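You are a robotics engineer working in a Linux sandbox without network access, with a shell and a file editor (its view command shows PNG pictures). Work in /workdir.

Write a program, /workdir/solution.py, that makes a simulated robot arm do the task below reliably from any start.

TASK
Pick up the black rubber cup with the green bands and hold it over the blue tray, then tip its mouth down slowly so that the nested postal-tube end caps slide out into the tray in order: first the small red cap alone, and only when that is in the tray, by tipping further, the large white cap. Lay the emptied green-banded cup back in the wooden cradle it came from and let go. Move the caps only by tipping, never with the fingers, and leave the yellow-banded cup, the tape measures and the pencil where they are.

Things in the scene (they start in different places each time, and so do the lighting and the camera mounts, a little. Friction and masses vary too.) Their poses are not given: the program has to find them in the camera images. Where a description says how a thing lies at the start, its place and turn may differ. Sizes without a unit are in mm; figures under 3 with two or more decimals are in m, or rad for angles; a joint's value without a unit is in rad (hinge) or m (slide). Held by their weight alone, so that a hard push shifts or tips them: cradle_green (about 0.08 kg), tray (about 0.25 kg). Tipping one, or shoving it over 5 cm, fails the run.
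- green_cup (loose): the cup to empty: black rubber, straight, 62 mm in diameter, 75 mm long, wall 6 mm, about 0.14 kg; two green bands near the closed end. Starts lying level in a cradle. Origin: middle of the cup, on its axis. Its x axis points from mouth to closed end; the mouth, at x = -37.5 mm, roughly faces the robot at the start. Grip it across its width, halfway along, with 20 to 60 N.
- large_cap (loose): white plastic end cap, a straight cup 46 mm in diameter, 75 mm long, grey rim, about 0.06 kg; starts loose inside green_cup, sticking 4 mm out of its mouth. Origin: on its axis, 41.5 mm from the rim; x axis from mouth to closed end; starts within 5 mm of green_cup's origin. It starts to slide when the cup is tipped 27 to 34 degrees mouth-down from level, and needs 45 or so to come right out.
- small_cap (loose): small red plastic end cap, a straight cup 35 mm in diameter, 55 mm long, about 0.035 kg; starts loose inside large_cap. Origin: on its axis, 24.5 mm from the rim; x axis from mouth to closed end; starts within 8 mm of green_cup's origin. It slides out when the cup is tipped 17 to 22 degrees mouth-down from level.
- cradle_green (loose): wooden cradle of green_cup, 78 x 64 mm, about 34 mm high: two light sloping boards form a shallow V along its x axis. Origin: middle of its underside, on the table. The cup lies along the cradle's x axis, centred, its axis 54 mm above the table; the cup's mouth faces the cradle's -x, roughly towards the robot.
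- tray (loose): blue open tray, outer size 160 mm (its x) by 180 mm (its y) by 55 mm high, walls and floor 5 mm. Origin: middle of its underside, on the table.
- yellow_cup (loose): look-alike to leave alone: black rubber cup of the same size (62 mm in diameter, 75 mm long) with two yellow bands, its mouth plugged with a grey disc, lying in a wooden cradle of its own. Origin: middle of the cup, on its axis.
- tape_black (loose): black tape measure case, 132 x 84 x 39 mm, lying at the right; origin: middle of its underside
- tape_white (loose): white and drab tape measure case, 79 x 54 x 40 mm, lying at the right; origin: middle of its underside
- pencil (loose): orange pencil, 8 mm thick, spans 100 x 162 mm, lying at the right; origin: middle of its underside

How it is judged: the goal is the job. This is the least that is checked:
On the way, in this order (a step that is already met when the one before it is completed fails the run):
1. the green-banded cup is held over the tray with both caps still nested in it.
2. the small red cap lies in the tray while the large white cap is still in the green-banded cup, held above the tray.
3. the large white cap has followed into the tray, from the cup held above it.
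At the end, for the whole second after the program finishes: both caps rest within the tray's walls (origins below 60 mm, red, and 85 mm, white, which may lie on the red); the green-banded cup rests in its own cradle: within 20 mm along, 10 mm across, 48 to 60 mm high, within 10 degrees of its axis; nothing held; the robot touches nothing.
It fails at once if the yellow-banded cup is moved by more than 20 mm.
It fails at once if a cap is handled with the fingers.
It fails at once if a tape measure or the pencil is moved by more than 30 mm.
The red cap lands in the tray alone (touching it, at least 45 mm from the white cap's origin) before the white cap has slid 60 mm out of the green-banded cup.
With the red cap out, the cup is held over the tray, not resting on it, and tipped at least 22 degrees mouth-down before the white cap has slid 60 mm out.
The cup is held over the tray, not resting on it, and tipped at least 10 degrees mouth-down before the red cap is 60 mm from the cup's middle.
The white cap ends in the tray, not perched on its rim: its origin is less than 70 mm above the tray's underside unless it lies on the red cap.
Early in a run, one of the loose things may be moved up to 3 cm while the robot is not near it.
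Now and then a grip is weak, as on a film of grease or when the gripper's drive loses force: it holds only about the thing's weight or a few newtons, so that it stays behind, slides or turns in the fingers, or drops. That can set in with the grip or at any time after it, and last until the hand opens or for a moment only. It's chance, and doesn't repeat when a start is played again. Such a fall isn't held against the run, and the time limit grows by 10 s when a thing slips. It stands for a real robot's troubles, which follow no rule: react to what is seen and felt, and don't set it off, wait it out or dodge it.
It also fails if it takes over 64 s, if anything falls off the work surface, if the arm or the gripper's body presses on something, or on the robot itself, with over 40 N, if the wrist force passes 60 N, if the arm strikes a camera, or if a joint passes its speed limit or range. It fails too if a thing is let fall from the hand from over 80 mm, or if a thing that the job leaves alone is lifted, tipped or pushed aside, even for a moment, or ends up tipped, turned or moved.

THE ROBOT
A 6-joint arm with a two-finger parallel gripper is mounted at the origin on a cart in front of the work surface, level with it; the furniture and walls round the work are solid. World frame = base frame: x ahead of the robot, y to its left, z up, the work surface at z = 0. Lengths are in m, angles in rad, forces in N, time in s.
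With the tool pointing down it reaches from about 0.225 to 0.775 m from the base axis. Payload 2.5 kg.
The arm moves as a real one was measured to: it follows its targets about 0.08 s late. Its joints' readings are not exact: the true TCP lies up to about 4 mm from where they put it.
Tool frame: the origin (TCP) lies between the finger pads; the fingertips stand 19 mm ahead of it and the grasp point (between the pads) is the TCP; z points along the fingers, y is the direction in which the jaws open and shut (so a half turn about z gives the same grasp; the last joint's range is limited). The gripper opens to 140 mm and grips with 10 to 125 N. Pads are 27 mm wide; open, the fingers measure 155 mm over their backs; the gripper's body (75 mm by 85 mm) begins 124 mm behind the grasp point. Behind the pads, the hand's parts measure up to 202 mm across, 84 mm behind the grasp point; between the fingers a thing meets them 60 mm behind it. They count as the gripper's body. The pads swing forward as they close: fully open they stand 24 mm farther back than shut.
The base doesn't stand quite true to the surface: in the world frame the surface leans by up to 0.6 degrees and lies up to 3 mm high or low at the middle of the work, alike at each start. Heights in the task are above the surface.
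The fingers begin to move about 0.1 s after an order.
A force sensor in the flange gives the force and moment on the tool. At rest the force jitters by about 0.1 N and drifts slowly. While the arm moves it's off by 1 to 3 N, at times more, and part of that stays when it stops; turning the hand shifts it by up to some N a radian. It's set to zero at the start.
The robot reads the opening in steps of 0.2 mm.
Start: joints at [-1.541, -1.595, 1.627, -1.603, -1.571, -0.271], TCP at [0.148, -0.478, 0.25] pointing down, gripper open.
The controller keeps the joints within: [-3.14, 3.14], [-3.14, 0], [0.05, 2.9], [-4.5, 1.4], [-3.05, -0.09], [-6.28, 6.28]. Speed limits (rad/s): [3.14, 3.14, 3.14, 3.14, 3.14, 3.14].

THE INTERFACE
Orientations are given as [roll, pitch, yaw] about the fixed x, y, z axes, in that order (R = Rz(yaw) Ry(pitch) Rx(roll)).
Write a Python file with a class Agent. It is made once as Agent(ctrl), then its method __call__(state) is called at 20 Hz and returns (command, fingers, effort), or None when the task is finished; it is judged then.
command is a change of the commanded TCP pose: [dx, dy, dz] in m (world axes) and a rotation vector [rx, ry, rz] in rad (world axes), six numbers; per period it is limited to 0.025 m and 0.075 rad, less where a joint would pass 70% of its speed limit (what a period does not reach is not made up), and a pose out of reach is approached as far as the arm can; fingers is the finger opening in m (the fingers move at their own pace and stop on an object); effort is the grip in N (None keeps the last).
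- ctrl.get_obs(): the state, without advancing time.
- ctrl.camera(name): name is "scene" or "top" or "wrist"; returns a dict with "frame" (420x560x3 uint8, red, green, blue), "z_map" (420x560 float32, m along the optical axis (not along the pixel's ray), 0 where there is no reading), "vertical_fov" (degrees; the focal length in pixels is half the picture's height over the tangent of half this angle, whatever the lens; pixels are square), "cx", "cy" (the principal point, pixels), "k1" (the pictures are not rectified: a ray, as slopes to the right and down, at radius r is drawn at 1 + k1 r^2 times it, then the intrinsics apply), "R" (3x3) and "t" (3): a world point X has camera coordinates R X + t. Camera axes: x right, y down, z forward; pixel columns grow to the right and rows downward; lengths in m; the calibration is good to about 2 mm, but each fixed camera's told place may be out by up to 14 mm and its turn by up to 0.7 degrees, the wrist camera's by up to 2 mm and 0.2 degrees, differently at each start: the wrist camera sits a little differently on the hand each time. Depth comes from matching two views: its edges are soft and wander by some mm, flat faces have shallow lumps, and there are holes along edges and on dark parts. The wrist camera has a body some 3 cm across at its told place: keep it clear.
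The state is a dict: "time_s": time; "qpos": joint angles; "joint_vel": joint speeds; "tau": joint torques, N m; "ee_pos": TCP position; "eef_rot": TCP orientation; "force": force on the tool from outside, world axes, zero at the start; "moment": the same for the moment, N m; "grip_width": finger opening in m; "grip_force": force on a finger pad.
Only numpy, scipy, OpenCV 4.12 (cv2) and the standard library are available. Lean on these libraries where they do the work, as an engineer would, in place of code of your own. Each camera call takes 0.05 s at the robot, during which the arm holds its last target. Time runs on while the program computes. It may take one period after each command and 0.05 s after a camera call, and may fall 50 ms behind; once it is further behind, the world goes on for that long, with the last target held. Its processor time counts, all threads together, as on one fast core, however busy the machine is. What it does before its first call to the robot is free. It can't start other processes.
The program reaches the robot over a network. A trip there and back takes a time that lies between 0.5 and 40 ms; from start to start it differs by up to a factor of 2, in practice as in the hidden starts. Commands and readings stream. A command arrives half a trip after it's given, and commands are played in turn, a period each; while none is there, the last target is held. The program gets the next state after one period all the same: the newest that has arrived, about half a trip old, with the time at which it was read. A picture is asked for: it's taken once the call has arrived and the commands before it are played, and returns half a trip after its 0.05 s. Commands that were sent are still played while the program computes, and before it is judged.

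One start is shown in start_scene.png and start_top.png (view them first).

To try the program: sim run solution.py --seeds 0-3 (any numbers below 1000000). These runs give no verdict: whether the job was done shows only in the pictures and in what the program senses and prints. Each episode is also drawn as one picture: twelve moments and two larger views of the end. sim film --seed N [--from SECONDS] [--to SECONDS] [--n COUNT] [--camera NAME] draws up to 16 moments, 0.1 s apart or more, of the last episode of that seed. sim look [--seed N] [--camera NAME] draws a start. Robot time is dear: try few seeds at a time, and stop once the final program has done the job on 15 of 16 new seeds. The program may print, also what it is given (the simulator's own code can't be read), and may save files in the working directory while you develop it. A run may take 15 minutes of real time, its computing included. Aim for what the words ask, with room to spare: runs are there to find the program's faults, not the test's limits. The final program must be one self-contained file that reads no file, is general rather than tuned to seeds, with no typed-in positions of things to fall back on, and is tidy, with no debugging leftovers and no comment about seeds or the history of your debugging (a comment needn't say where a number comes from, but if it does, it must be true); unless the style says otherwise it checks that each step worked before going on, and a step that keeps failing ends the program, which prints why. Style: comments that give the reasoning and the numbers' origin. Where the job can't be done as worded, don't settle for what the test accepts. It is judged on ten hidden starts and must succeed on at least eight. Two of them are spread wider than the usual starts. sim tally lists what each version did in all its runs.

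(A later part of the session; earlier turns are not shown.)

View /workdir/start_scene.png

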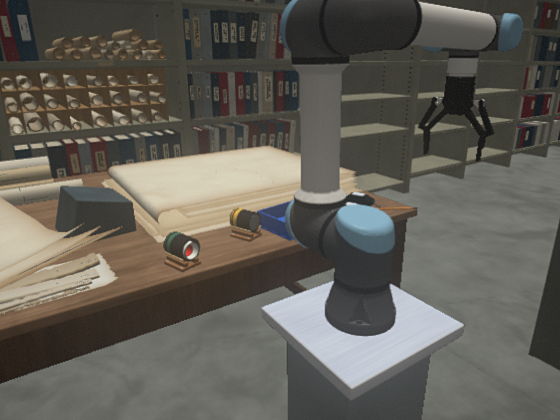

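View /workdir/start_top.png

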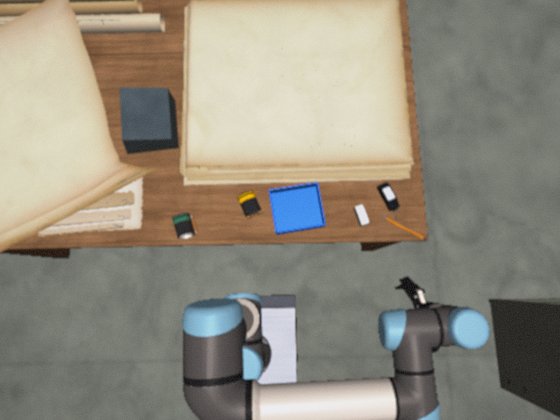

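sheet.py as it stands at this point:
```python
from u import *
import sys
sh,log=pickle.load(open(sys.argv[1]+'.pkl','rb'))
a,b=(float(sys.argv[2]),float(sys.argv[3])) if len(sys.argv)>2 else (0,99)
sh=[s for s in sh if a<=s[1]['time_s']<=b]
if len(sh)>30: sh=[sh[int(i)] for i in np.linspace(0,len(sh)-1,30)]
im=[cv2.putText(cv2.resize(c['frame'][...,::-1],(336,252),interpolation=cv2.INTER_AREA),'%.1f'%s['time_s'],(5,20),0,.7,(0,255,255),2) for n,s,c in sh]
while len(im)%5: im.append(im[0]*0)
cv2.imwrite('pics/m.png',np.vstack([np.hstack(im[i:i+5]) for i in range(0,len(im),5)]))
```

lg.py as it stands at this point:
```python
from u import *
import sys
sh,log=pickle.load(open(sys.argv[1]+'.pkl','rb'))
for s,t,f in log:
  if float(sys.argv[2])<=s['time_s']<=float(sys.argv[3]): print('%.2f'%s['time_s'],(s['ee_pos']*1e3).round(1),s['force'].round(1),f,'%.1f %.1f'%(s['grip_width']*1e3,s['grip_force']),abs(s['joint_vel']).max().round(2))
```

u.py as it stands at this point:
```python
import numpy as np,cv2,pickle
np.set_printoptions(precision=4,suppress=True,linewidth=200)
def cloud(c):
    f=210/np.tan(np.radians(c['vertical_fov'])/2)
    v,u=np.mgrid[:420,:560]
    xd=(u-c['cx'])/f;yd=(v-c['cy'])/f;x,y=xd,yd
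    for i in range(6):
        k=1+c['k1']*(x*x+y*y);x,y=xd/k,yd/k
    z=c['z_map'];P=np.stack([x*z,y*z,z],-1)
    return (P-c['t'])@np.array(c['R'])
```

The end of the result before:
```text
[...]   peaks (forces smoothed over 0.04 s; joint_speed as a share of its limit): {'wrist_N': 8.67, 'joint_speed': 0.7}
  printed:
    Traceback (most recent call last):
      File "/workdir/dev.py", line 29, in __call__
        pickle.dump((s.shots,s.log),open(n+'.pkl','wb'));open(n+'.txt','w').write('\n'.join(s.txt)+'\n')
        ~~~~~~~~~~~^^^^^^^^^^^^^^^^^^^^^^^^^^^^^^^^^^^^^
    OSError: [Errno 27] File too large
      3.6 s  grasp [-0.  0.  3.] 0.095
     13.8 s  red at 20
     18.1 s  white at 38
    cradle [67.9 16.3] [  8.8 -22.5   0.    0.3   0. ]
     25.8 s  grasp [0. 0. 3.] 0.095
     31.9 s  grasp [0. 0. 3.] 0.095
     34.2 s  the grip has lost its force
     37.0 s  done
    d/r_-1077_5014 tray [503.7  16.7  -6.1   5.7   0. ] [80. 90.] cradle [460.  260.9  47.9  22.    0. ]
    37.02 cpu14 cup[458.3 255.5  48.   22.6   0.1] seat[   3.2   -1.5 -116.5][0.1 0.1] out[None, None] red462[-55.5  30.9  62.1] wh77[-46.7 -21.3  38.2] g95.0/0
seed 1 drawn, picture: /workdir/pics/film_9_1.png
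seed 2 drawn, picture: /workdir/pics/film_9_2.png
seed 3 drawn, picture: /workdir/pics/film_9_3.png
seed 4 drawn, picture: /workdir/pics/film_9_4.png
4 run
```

```bash
cd /workdir; ls -l d; python3 sheet.py d/r_-1038_4941 15.8 30; tail -n 18 d/r_-1038_4941.txt;tail -n 18 d/r_-1216_4837.txt; python3 lg.py d/r_-1038_4941 21.8 24; sim film --seed 1 --from 17 --to 23 --n 12 --camera wrist
```

View /workdir/pics/m.png

View /workdir/pics/film_9_1.png

```text
total 255452
-rw-r--r-- 1 agent agent  4940955 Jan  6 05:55 p0.pkl
-rw-r--r-- 1 agent agent  4941939 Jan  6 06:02 p1_-76.pkl
-rw-r--r-- 1 agent agent  4941939 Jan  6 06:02 p1_236.pkl
-rw-r--r-- 1 agent agent 54603390 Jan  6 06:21 r_-1038_4941.pkl
-rw-r--r-- 1 agent agent     4304 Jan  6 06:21 r_-1038_4941.txt
-rw-r--r-- 1 agent agent 67108864 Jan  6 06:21 r_-1071_4627.pkl
-rw-r--r-- 1 agent agent 67108864 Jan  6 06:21 r_-1077_5014.pkl
-rw-r--r-- 1 agent agent 57907492 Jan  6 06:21 r_-1216_4837.pkl
-rw-r--r-- 1 agent agent     4486 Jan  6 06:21 r_-1216_4837.txt
red at 19
13.18 cpu11 cup[527.3  15.1  96.2   8.1  19.1] seat[ 1.1  0.  -4.1][-0.4  0.3] out[None, 6] red775[-59.1  24.2  61.3] wh129[ 6.5 26.5 67. ] g59.3/56
14.39 cpu14 cup[535.1 -40.3  96.2   8.7  20. ] seat[ 1.1  0.1 -4. ][0.2 0.2] out[None, 6] red891[-60.   21.3  61. ] wh106[  6.8 -30.2  66.7] g59.3/56
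14.95 cpu17 cup[535.  -40.4  96.4   8.5  24. ] seat[ 1.   0.  -4.1][0.1 0.3] out[None, 6] red937[-60.1  21.6  60.9] wh122[  9.1 -30.2  64.7] g59.3/56
15.31 cpu15 cup[535.1 -40.5  96.9   8.8  26.1] seat[ 1.1 -0.1 -4.1][0.4 0.4] out[None, 6] red1014[-60.5  20.6  60.8] wh121[ 10.  -27.7  65. ] g59.3/56
15.68 cpu14 cup[534.9 -40.4  97.3   8.8  27.9] seat[ 0.9  0.  -4. ][0.4 0.2] out[None, 6] red1050[-60.4  20.6  60.7] wh114[ 11.6 -26.5  63.8] g59.3/56
16.03 cpu13 cup[535.  -40.3  97.6   8.7  29.8] seat[ 0.9  0.1 -4.1][0.3 0.1] out[None, 6] red1032[-60.4  21.   60.8] wh127[ 13.  -26.5  63.7] g59.3/56
16.39 cpu14 cup[534.9 -40.4  98.1   8.8  31.9] seat[ 0.9  0.  -4. ][0.4 0.2] out[None, 6] red1101[-60.5  21.3  60.8] wh130[ 14. -29.  64.] g59.3/56
16.75 cpu14 cup[535.  -40.4  98.4   8.4  34. ] seat[ 0.9  0.1 -4.1][0.  0.3] out[None, 28] red1125[-61.3  21.   60.7] wh676[-17.9 -31.2  85. ] g59.3/56
17.11 cpu17 cup[535.1 -40.5  99.    8.6  35.9] seat[ 1.1 -0.1 -4. ][0.2 0.2] out[None, None] red1139[-61.   21.   60.7] wh2568[-56.9 -31.2  80.8] g59.3/56
white at 36
18.73 cpu12 cup[545.  -38.9 131.2   8.7  36. ] seat[ 1.   0.1 -4. ][0.3 0.2] out[None, None] red722[-57.5  23.5  60.8] wh1781[-51.6 -30.8  81.1] g59.3/56
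19.93 cpu14 cup[545.  -39.  131.2   8.8  -0.1] seat[ 0.8 -0.  -4.1][0.3 0. ] out[None, None] red431[-55.2  21.8  61.6] wh751[-43.5 -30.8  82.2] g59.3/56
21.24 cpu12 cup[491.  231.1 131.2   0.5  -0.2] seat[ 0.9  0.2 -4.1][ 0. -0.] out[None, None] red366[-54.8  38.1  50.7] wh6[-32.2 -12.8  14.3] g59.3/56
22.01 cpu15 cup[431.1 230.7  90.3   0.4  -0.2] seat[ 1.   0.  -4.1][-0.1  0. ] out[None, None] red250[-56.4  39.9  32.3] wh0 g59.3/56
24.67 cpu14 cup[430.3 227.9  50.    0.9   0.2] seat[   0.5   -0.6 -114.3][0.1 0.2] out[None, None] red421[-57.3  34.4  61.4] wh138[-40.2 -11.6  48. ] g95.0/0
24.93 cpu18 cup[430.5 228.   50.    0.9   0.5] seat[   0.9   -0.5 -114.2][0.1 0.5] out[None, None] red410[-57.3  35.1  60.8] wh142[-40.5 -11.1  48.9] g95.0/0
done
red at 20
13.86 cpu15 cup[535.8 191.5  99.    0.5  19.9] seat[ 0.6 -0.3 -3. ][-0.2 -0. ] out[None, 6] red729[-62.3  25.9  56.2] wh146[ 7.7 28.1 67.5] g59.3/56
15.07 cpu13 cup[536.4 135.6  99.    0.9  19.7] seat[ 0.5 -0.1 -3. ][ 0.2 -0.1] out[None, 6] red835[-63.   22.5  55.4] wh142[  7.5 -24.7  67.9] g59.3/56
15.62 cpu13 cup[536.3 135.4  99.4   0.9  23.8] seat[ 0.6 -0.3 -2.9][0.2 0. ] out[None, 6] red941[-63.9  22.4  55.4] wh129[ 10.3 -25.8  65.2] g59.3/56
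15.97 cpu17 cup[536.3 135.5  99.7   0.8  25.8] seat[ 0.5 -0.3 -2.9][0.1 0. ] out[None, 6] red970[-64.1  22.4  55.4] wh154[ 11.2 -28.3  64.9] g59.3/56
16.32 cpu15 cup[536.3 135.5 100.1   1.1  27.8] seat[ 0.6 -0.3 -2.9][ 0.4 -0. ] out[None, 6] red1009[-64.   22.9  55.5] wh146[ 12.2 -27.1  64.7] g59.3/56
16.68 cpu16 cup[536.3 135.4 100.4   0.8  29.7] seat[ 0.5 -0.3 -3. ][ 0.1 -0. ] out[None, 6] red997[-64.8  22.4  55.3] wh140[ 13.8 -30.4  63.7] g59.3/56
17.03 cpu16 cup[536.3 135.6 100.9   1.3  31.8] seat[ 0.5 -0.2 -3. ][0.6 0. ] out[None, 6] red1054[-64.3  22.9  55.4] wh168[ 14.8 -27.9  64.9] g59.3/56
17.38 cpu14 cup[536.3 135.4 101.3   0.4  33.8] seat[ 0.5 -0.4 -3. ][-0.3 -0. ] out[None, 16] red1058[-64.3  23.2  55.3] wh328[ -7.8 -30.1  86.4] g59.3/56
17.74 cpu12 cup[536.3 135.4 101.8   0.9  35.7] seat[ 0.4 -0.3 -2.9][ 0.2 -0.1] out[None, None] red1076[-65.   22.9  55.3] wh2459[-48.5 -31.7  76.5] g59.3/56
white at 36
19.34 cpu15 cup[546.4 135.6 133.9   1.1  35.7] seat[ 0.4 -0.3 -3. ][ 0.4 -0.2] out[None, None] red438[-56.9  26.6  55.2] wh1960[-33.4 -33.5  75.2] g59.3/56
20.54 cpu14 cup[546.6 135.7 134.1   0.8  -0.2] seat[ 0.5 -0.2 -2.9][ 0.1 -0. ] out[None, None] red458[-60.1  23.3  55.8] wh757[-18.5 -31.8  76.8] g59.3/56
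22.15 cpu12 cup[ 542.9 -262.9  134.     4.7   -0.4] seat[ 0.4 -0.2 -3. ][ 0.2 -0.3] out[None, None] red0 wh0 g59.3/56
22.90 cpu14 cup[ 483.3 -267.6   93.1    4.6   -0.1] seat[ 0.6 -0.3 -3. ][ 0.1 -0. ] out[None, None] red0 wh0 g59.3/56
25.51 cpu11 cup[ 482.8 -268.8   53.4    5.2   -0. ] seat[  -0.4   -1.1 -110.7][ 0.7 -0. ] out[None, None] red0 wh0 g95.0/0
25.76 cpu17 cup[ 482.9 -268.6   53.3    5.2    0.1] seat[  -0.2   -1.  -110.7][0.6 0.1] out[None, None] red0 wh0 g95.0/0
done
21.81 [438.3 230.7 100. ] [-4.1 -1.7 -2.7] 0.046 59.3 56.2 0.38
21.86 [433.6 230.6  96.8] [-3.9 -1.9 -2.2] 0.046 59.3 56.2 0.24
21.91 [431.1 230.6  95.1] [-3.9 -1.6 -1.7] 0.046 59.3 56.2 0.11
21.96 [430.3 230.7  94.6] [-3.  -1.6 -1.4] 0.046 59.3 56.2 0.03
22.01 [430.1 230.6  94.4] [-2.7 -1.6 -1.3] 0.046 59.3 56.2 0.01
22.12 [430.2 230.6  94.4] [-2.6 -1.5 -0.9] 0.046 59.3 56.2 0.01
22.17 [430.2 230.6  93.9] [-3.1 -1.5 -0.4] 0.046 59.3 56.2 0.05
22.22 [430.3 230.7  92.6] [-2.3 -0.9 -0.2] 0.046 59.3 56.2 0.11
22.27 [430.3 230.7  90.1] [-3.  -1.2 -0.2] 0.046 59.3 56.2 0.17
22.32 [430.3 230.7  86.6] [-3.2 -1.1 -0.9] 0.046 59.3 56.2 0.22
22.37 [430.3 230.7  82.4] [-2.4 -1.5 -0.8] 0.046 59.3 56.2 0.25
22.42 [430.3 230.6  77.7] [-3.3 -1.7 -1. ] 0.046 59.3 56.2 0.26
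22.47 [430.2 230.6  73. ] [-3.5 -1.5 -2. ] 0.046 59.3 56.2 0.25
22.52 [430.1 230.6  68.7] [-3.1 -0.8 -2.4] 0.046 59.3 56.2 0.22
22.57 [430.1 230.6  65. ] [-3.  -1.6 -2.3] 0.046 59.3 56.2 0.17
22.62 [430.  230.6  62.4] [-3.2 -1.5 -1.8] 0.046 59.3 56.2 0.11
22.67 [430.  230.6  60.9] [-3.4 -0.9 -2. ] 0.046 59.3 56.2 0.05
22.72 [430.  230.6  60.3] [-3.1 -0.7 -1.4] 0.046 59.3 56.2 0.02
22.77 [430.1 230.6  60.1] [-3.4 -1.3 -0.8] 0.046 59.3 56.2 0.02
22.82 [430.2 230.6  59.8] [-3.1 -0.9 -0.5] 0.046 59.3 56.2 0.02
22.87 [430.2 230.6  59.3] [-3.1 -0.9 -0.9] 0.046 59.3 56.2 0.03
22.92 [430.2 230.6  58.7] [-3.2 -0.7 -0.7] 0.046 59.3 56.2 0.04
22.97 [430.2 230.6  58. ] [-3.5 -0.9 -1.1] 0.046 59.3 56.2 0.04
23.02 [430.2 230.6  57.3] [-3.3 -0.6 -0.5] 0.046 59.3 56.2 0.05
23.07 [430.2 230.6  56.4] [-3.5 -0.6 -0.9] 0.046 59.3 56.2 0.05
23.12 [430.2 230.6  55.6] [-3.7 -1.2 -0.8] 0.046 59.3 56.2 0.05
23.17 [430.2 230.6  54.8] [-3.4 -1.2 -0.8] 0.046 59.3 56.2 0.04
23.22 [430.2 230.6  54.1] [-5.8 -1.3  8.8] 0.046 59.3 57.0 0.05
23.27 [430.5 230.5  54.1] [-5.3  0.6 10.6] 0.095 59.3 57.2 0.05
23.32 [430.  229.6  54.2] [-3.4 -1.   0.4] 0.095 59.3 56.3 0.09
23.37 [429.4 228.7  54.3] [-3.4 -0.3 -0.2] 0.095 59.3 56.3 0.03
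23.42 [429.3 228.5  54.3] [-3.7 -0.6  0.2] 0.095 67.2 0.0 0.01
23.47 [429.3 228.4  54.4] [-3.7 -0.8  0.3] 0.095 79.6 0.0 0.0
23.52 [429.3 228.4  54.4] [-3.6 -0.8  0.5] 0.095 92.0 0.0 0.0
23.57 [429.3 228.4  54.4] [-3.5 -1.1  0.3] 0.095 95.0 0.0 0.0
23.62 [429.3 228.4  54.4] [-3.4 -0.8  0.2] 0.095 95.0 0.0 0.0
23.67 [429.2 228.4  54.4] [-3.6 -0.8 -0.1] 0.095 95.0 0.0 0.02
23.72 [429.1 228.4  55.2] [-3.7 -1.  -0.5] 0.095 95.0 0.0 0.1
23.77 [429.  228.3  57.7] [-3.5 -0.7 -0.7] 0.095 95.0 0.0 0.22
23.82 [429.  228.3  62.5] [-3.  -1.2 -0.6] 0.095 95.0 0.0 0.34
23.87 [429.1 228.3  69.4] [-2.1 -1.1 -1.1] 0.095 95.0 0.0 0.44
23.92 [429.2 228.4  78. ] [-4.  -1.7 -0.9] 0.095 95.0 0.0 0.52
23.97 [429.3 228.4  88. ] [-4.4 -2.1 -1.7] 0.095 95.0 0.0 0.57
picture: /workdir/pics/part_0_1.png
```

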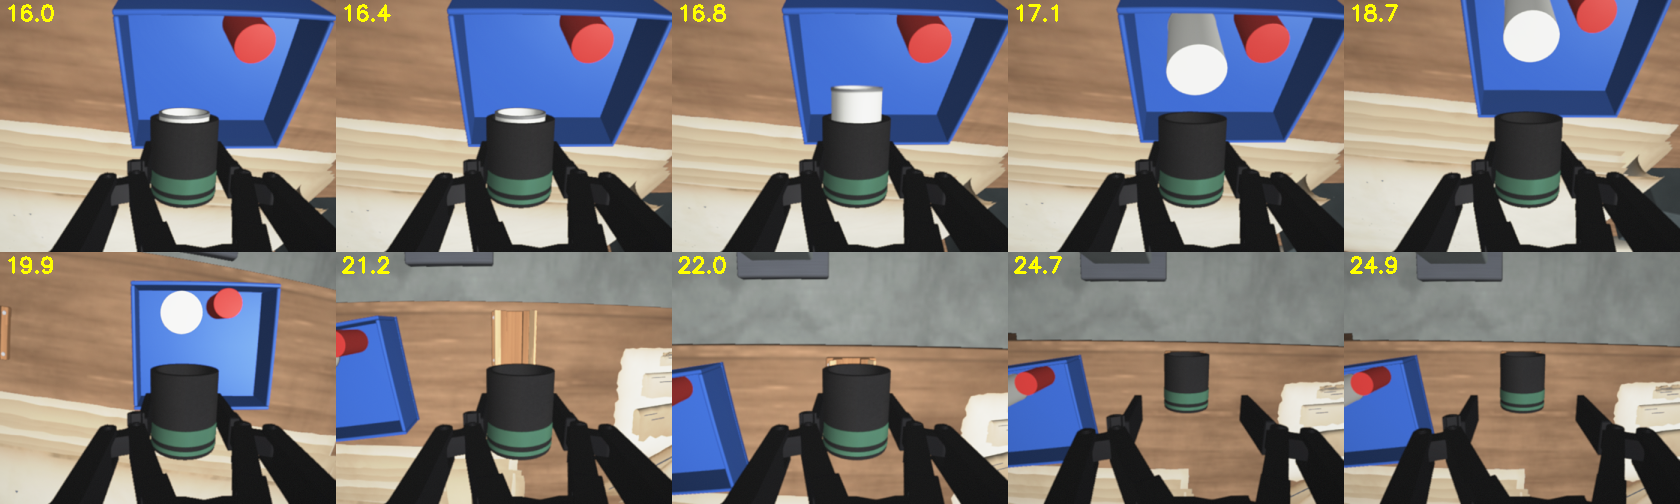

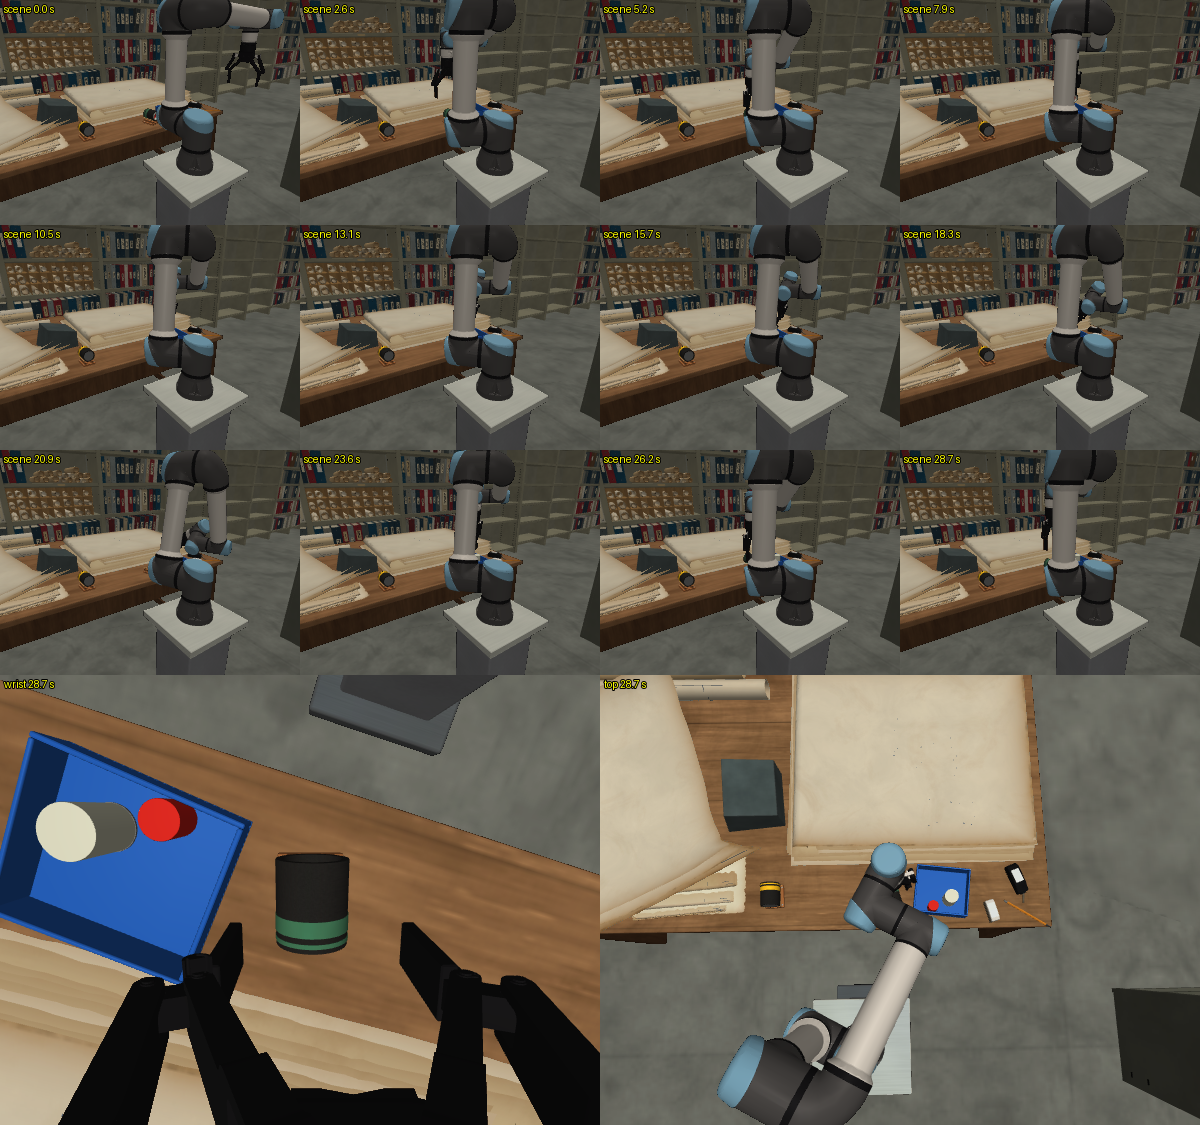

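View /workdir/pics/part_0_1.png

```bash
cd /workdir; python3 -c "
from u import *
rows=[]
for f,t in(('d/r_-1038_4941',21.24),('d/r_-1216_4837',22.15)):
  sh,log=pickle.load(open(f+'.pkl','rb'))
  c=min(sh,key=lambda s:abs(s[1]['time_s']-t))[2]
  h=cv2.applyColorMap(np.clip((cloud(c)[...,2]+.005)/.045*255,0,255).astype('u1'),cv2.COLORMAP_JET)*(c['z_map']>0)[...,None]
  rows.append(np.hstack([c['frame'][60:240,220:400,::-1],h[60:240,220:400]]))
  print((cloud(c)[140,250:340:3,1:]*1e3).round().T)
cv2.imwrite('pics/m.png',cv2.resize(np.vstack(rows),None,fx=3,fy=3))"
```

View /workdir/pics/m.png

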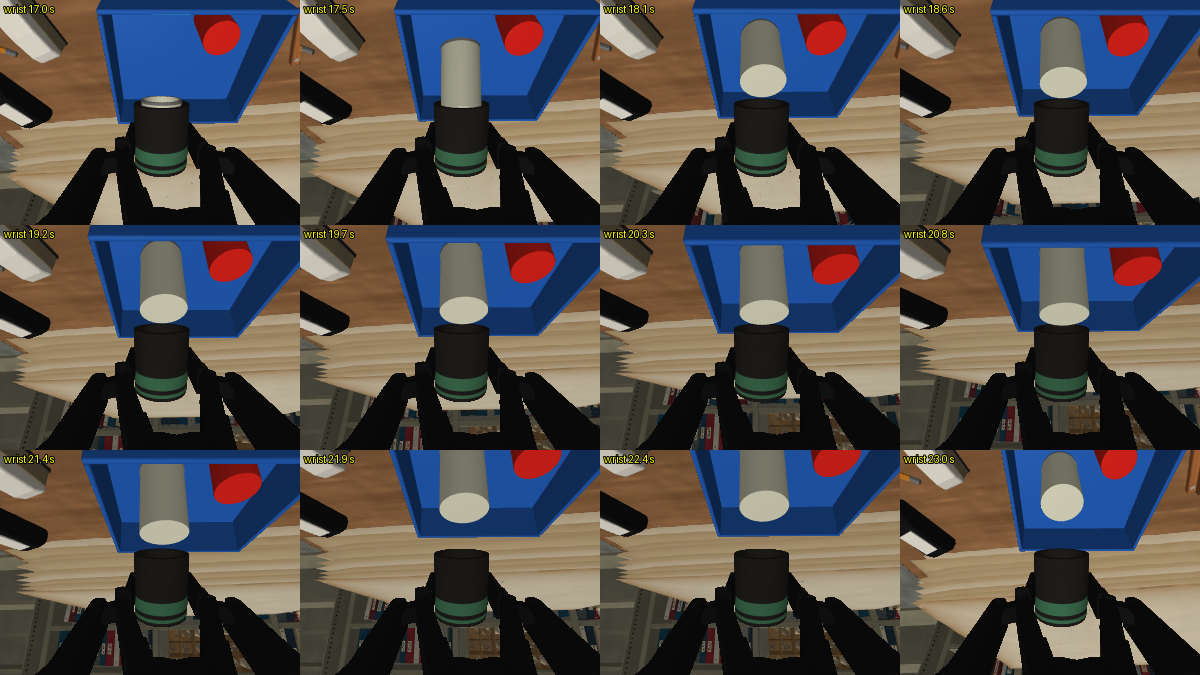

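```text
[[190. 192. 195. 198. 201. 204. 206. 209. 211. 213. 216. 218. 221. 223. 226. 229. 231. 234. 236. 239. 241. 243. 245. 248. 249. 251. 254. 257. 263. 266.]
 [ -5.  -4.  -2.  -0.  10.  29.  31.  28.  23.  19.  17.   9.   6.   6.   7.   7.   6.   6.   7.   6.  15.  17.  19.  19.  25.  29.  29.  25.  -4.  -5.]]
[[-308. -305. -302. -299. -296. -294. -292. -289. -287. -285. -282. -280. -277. -275. -272. -269. -267. -264. -262. -259. -257. -255. -253. -251. -249. -247. -245. -240. -235. -233.]
 [  -1.    0.    6.   18.   33.   34.   30.   28.   23.   22.   20.   10.    8.   10.   10.    9.    9.   10.   10.    9.   16.   19.   22.   22.   29.   32.   33.   18.   -2.    0.]]
```

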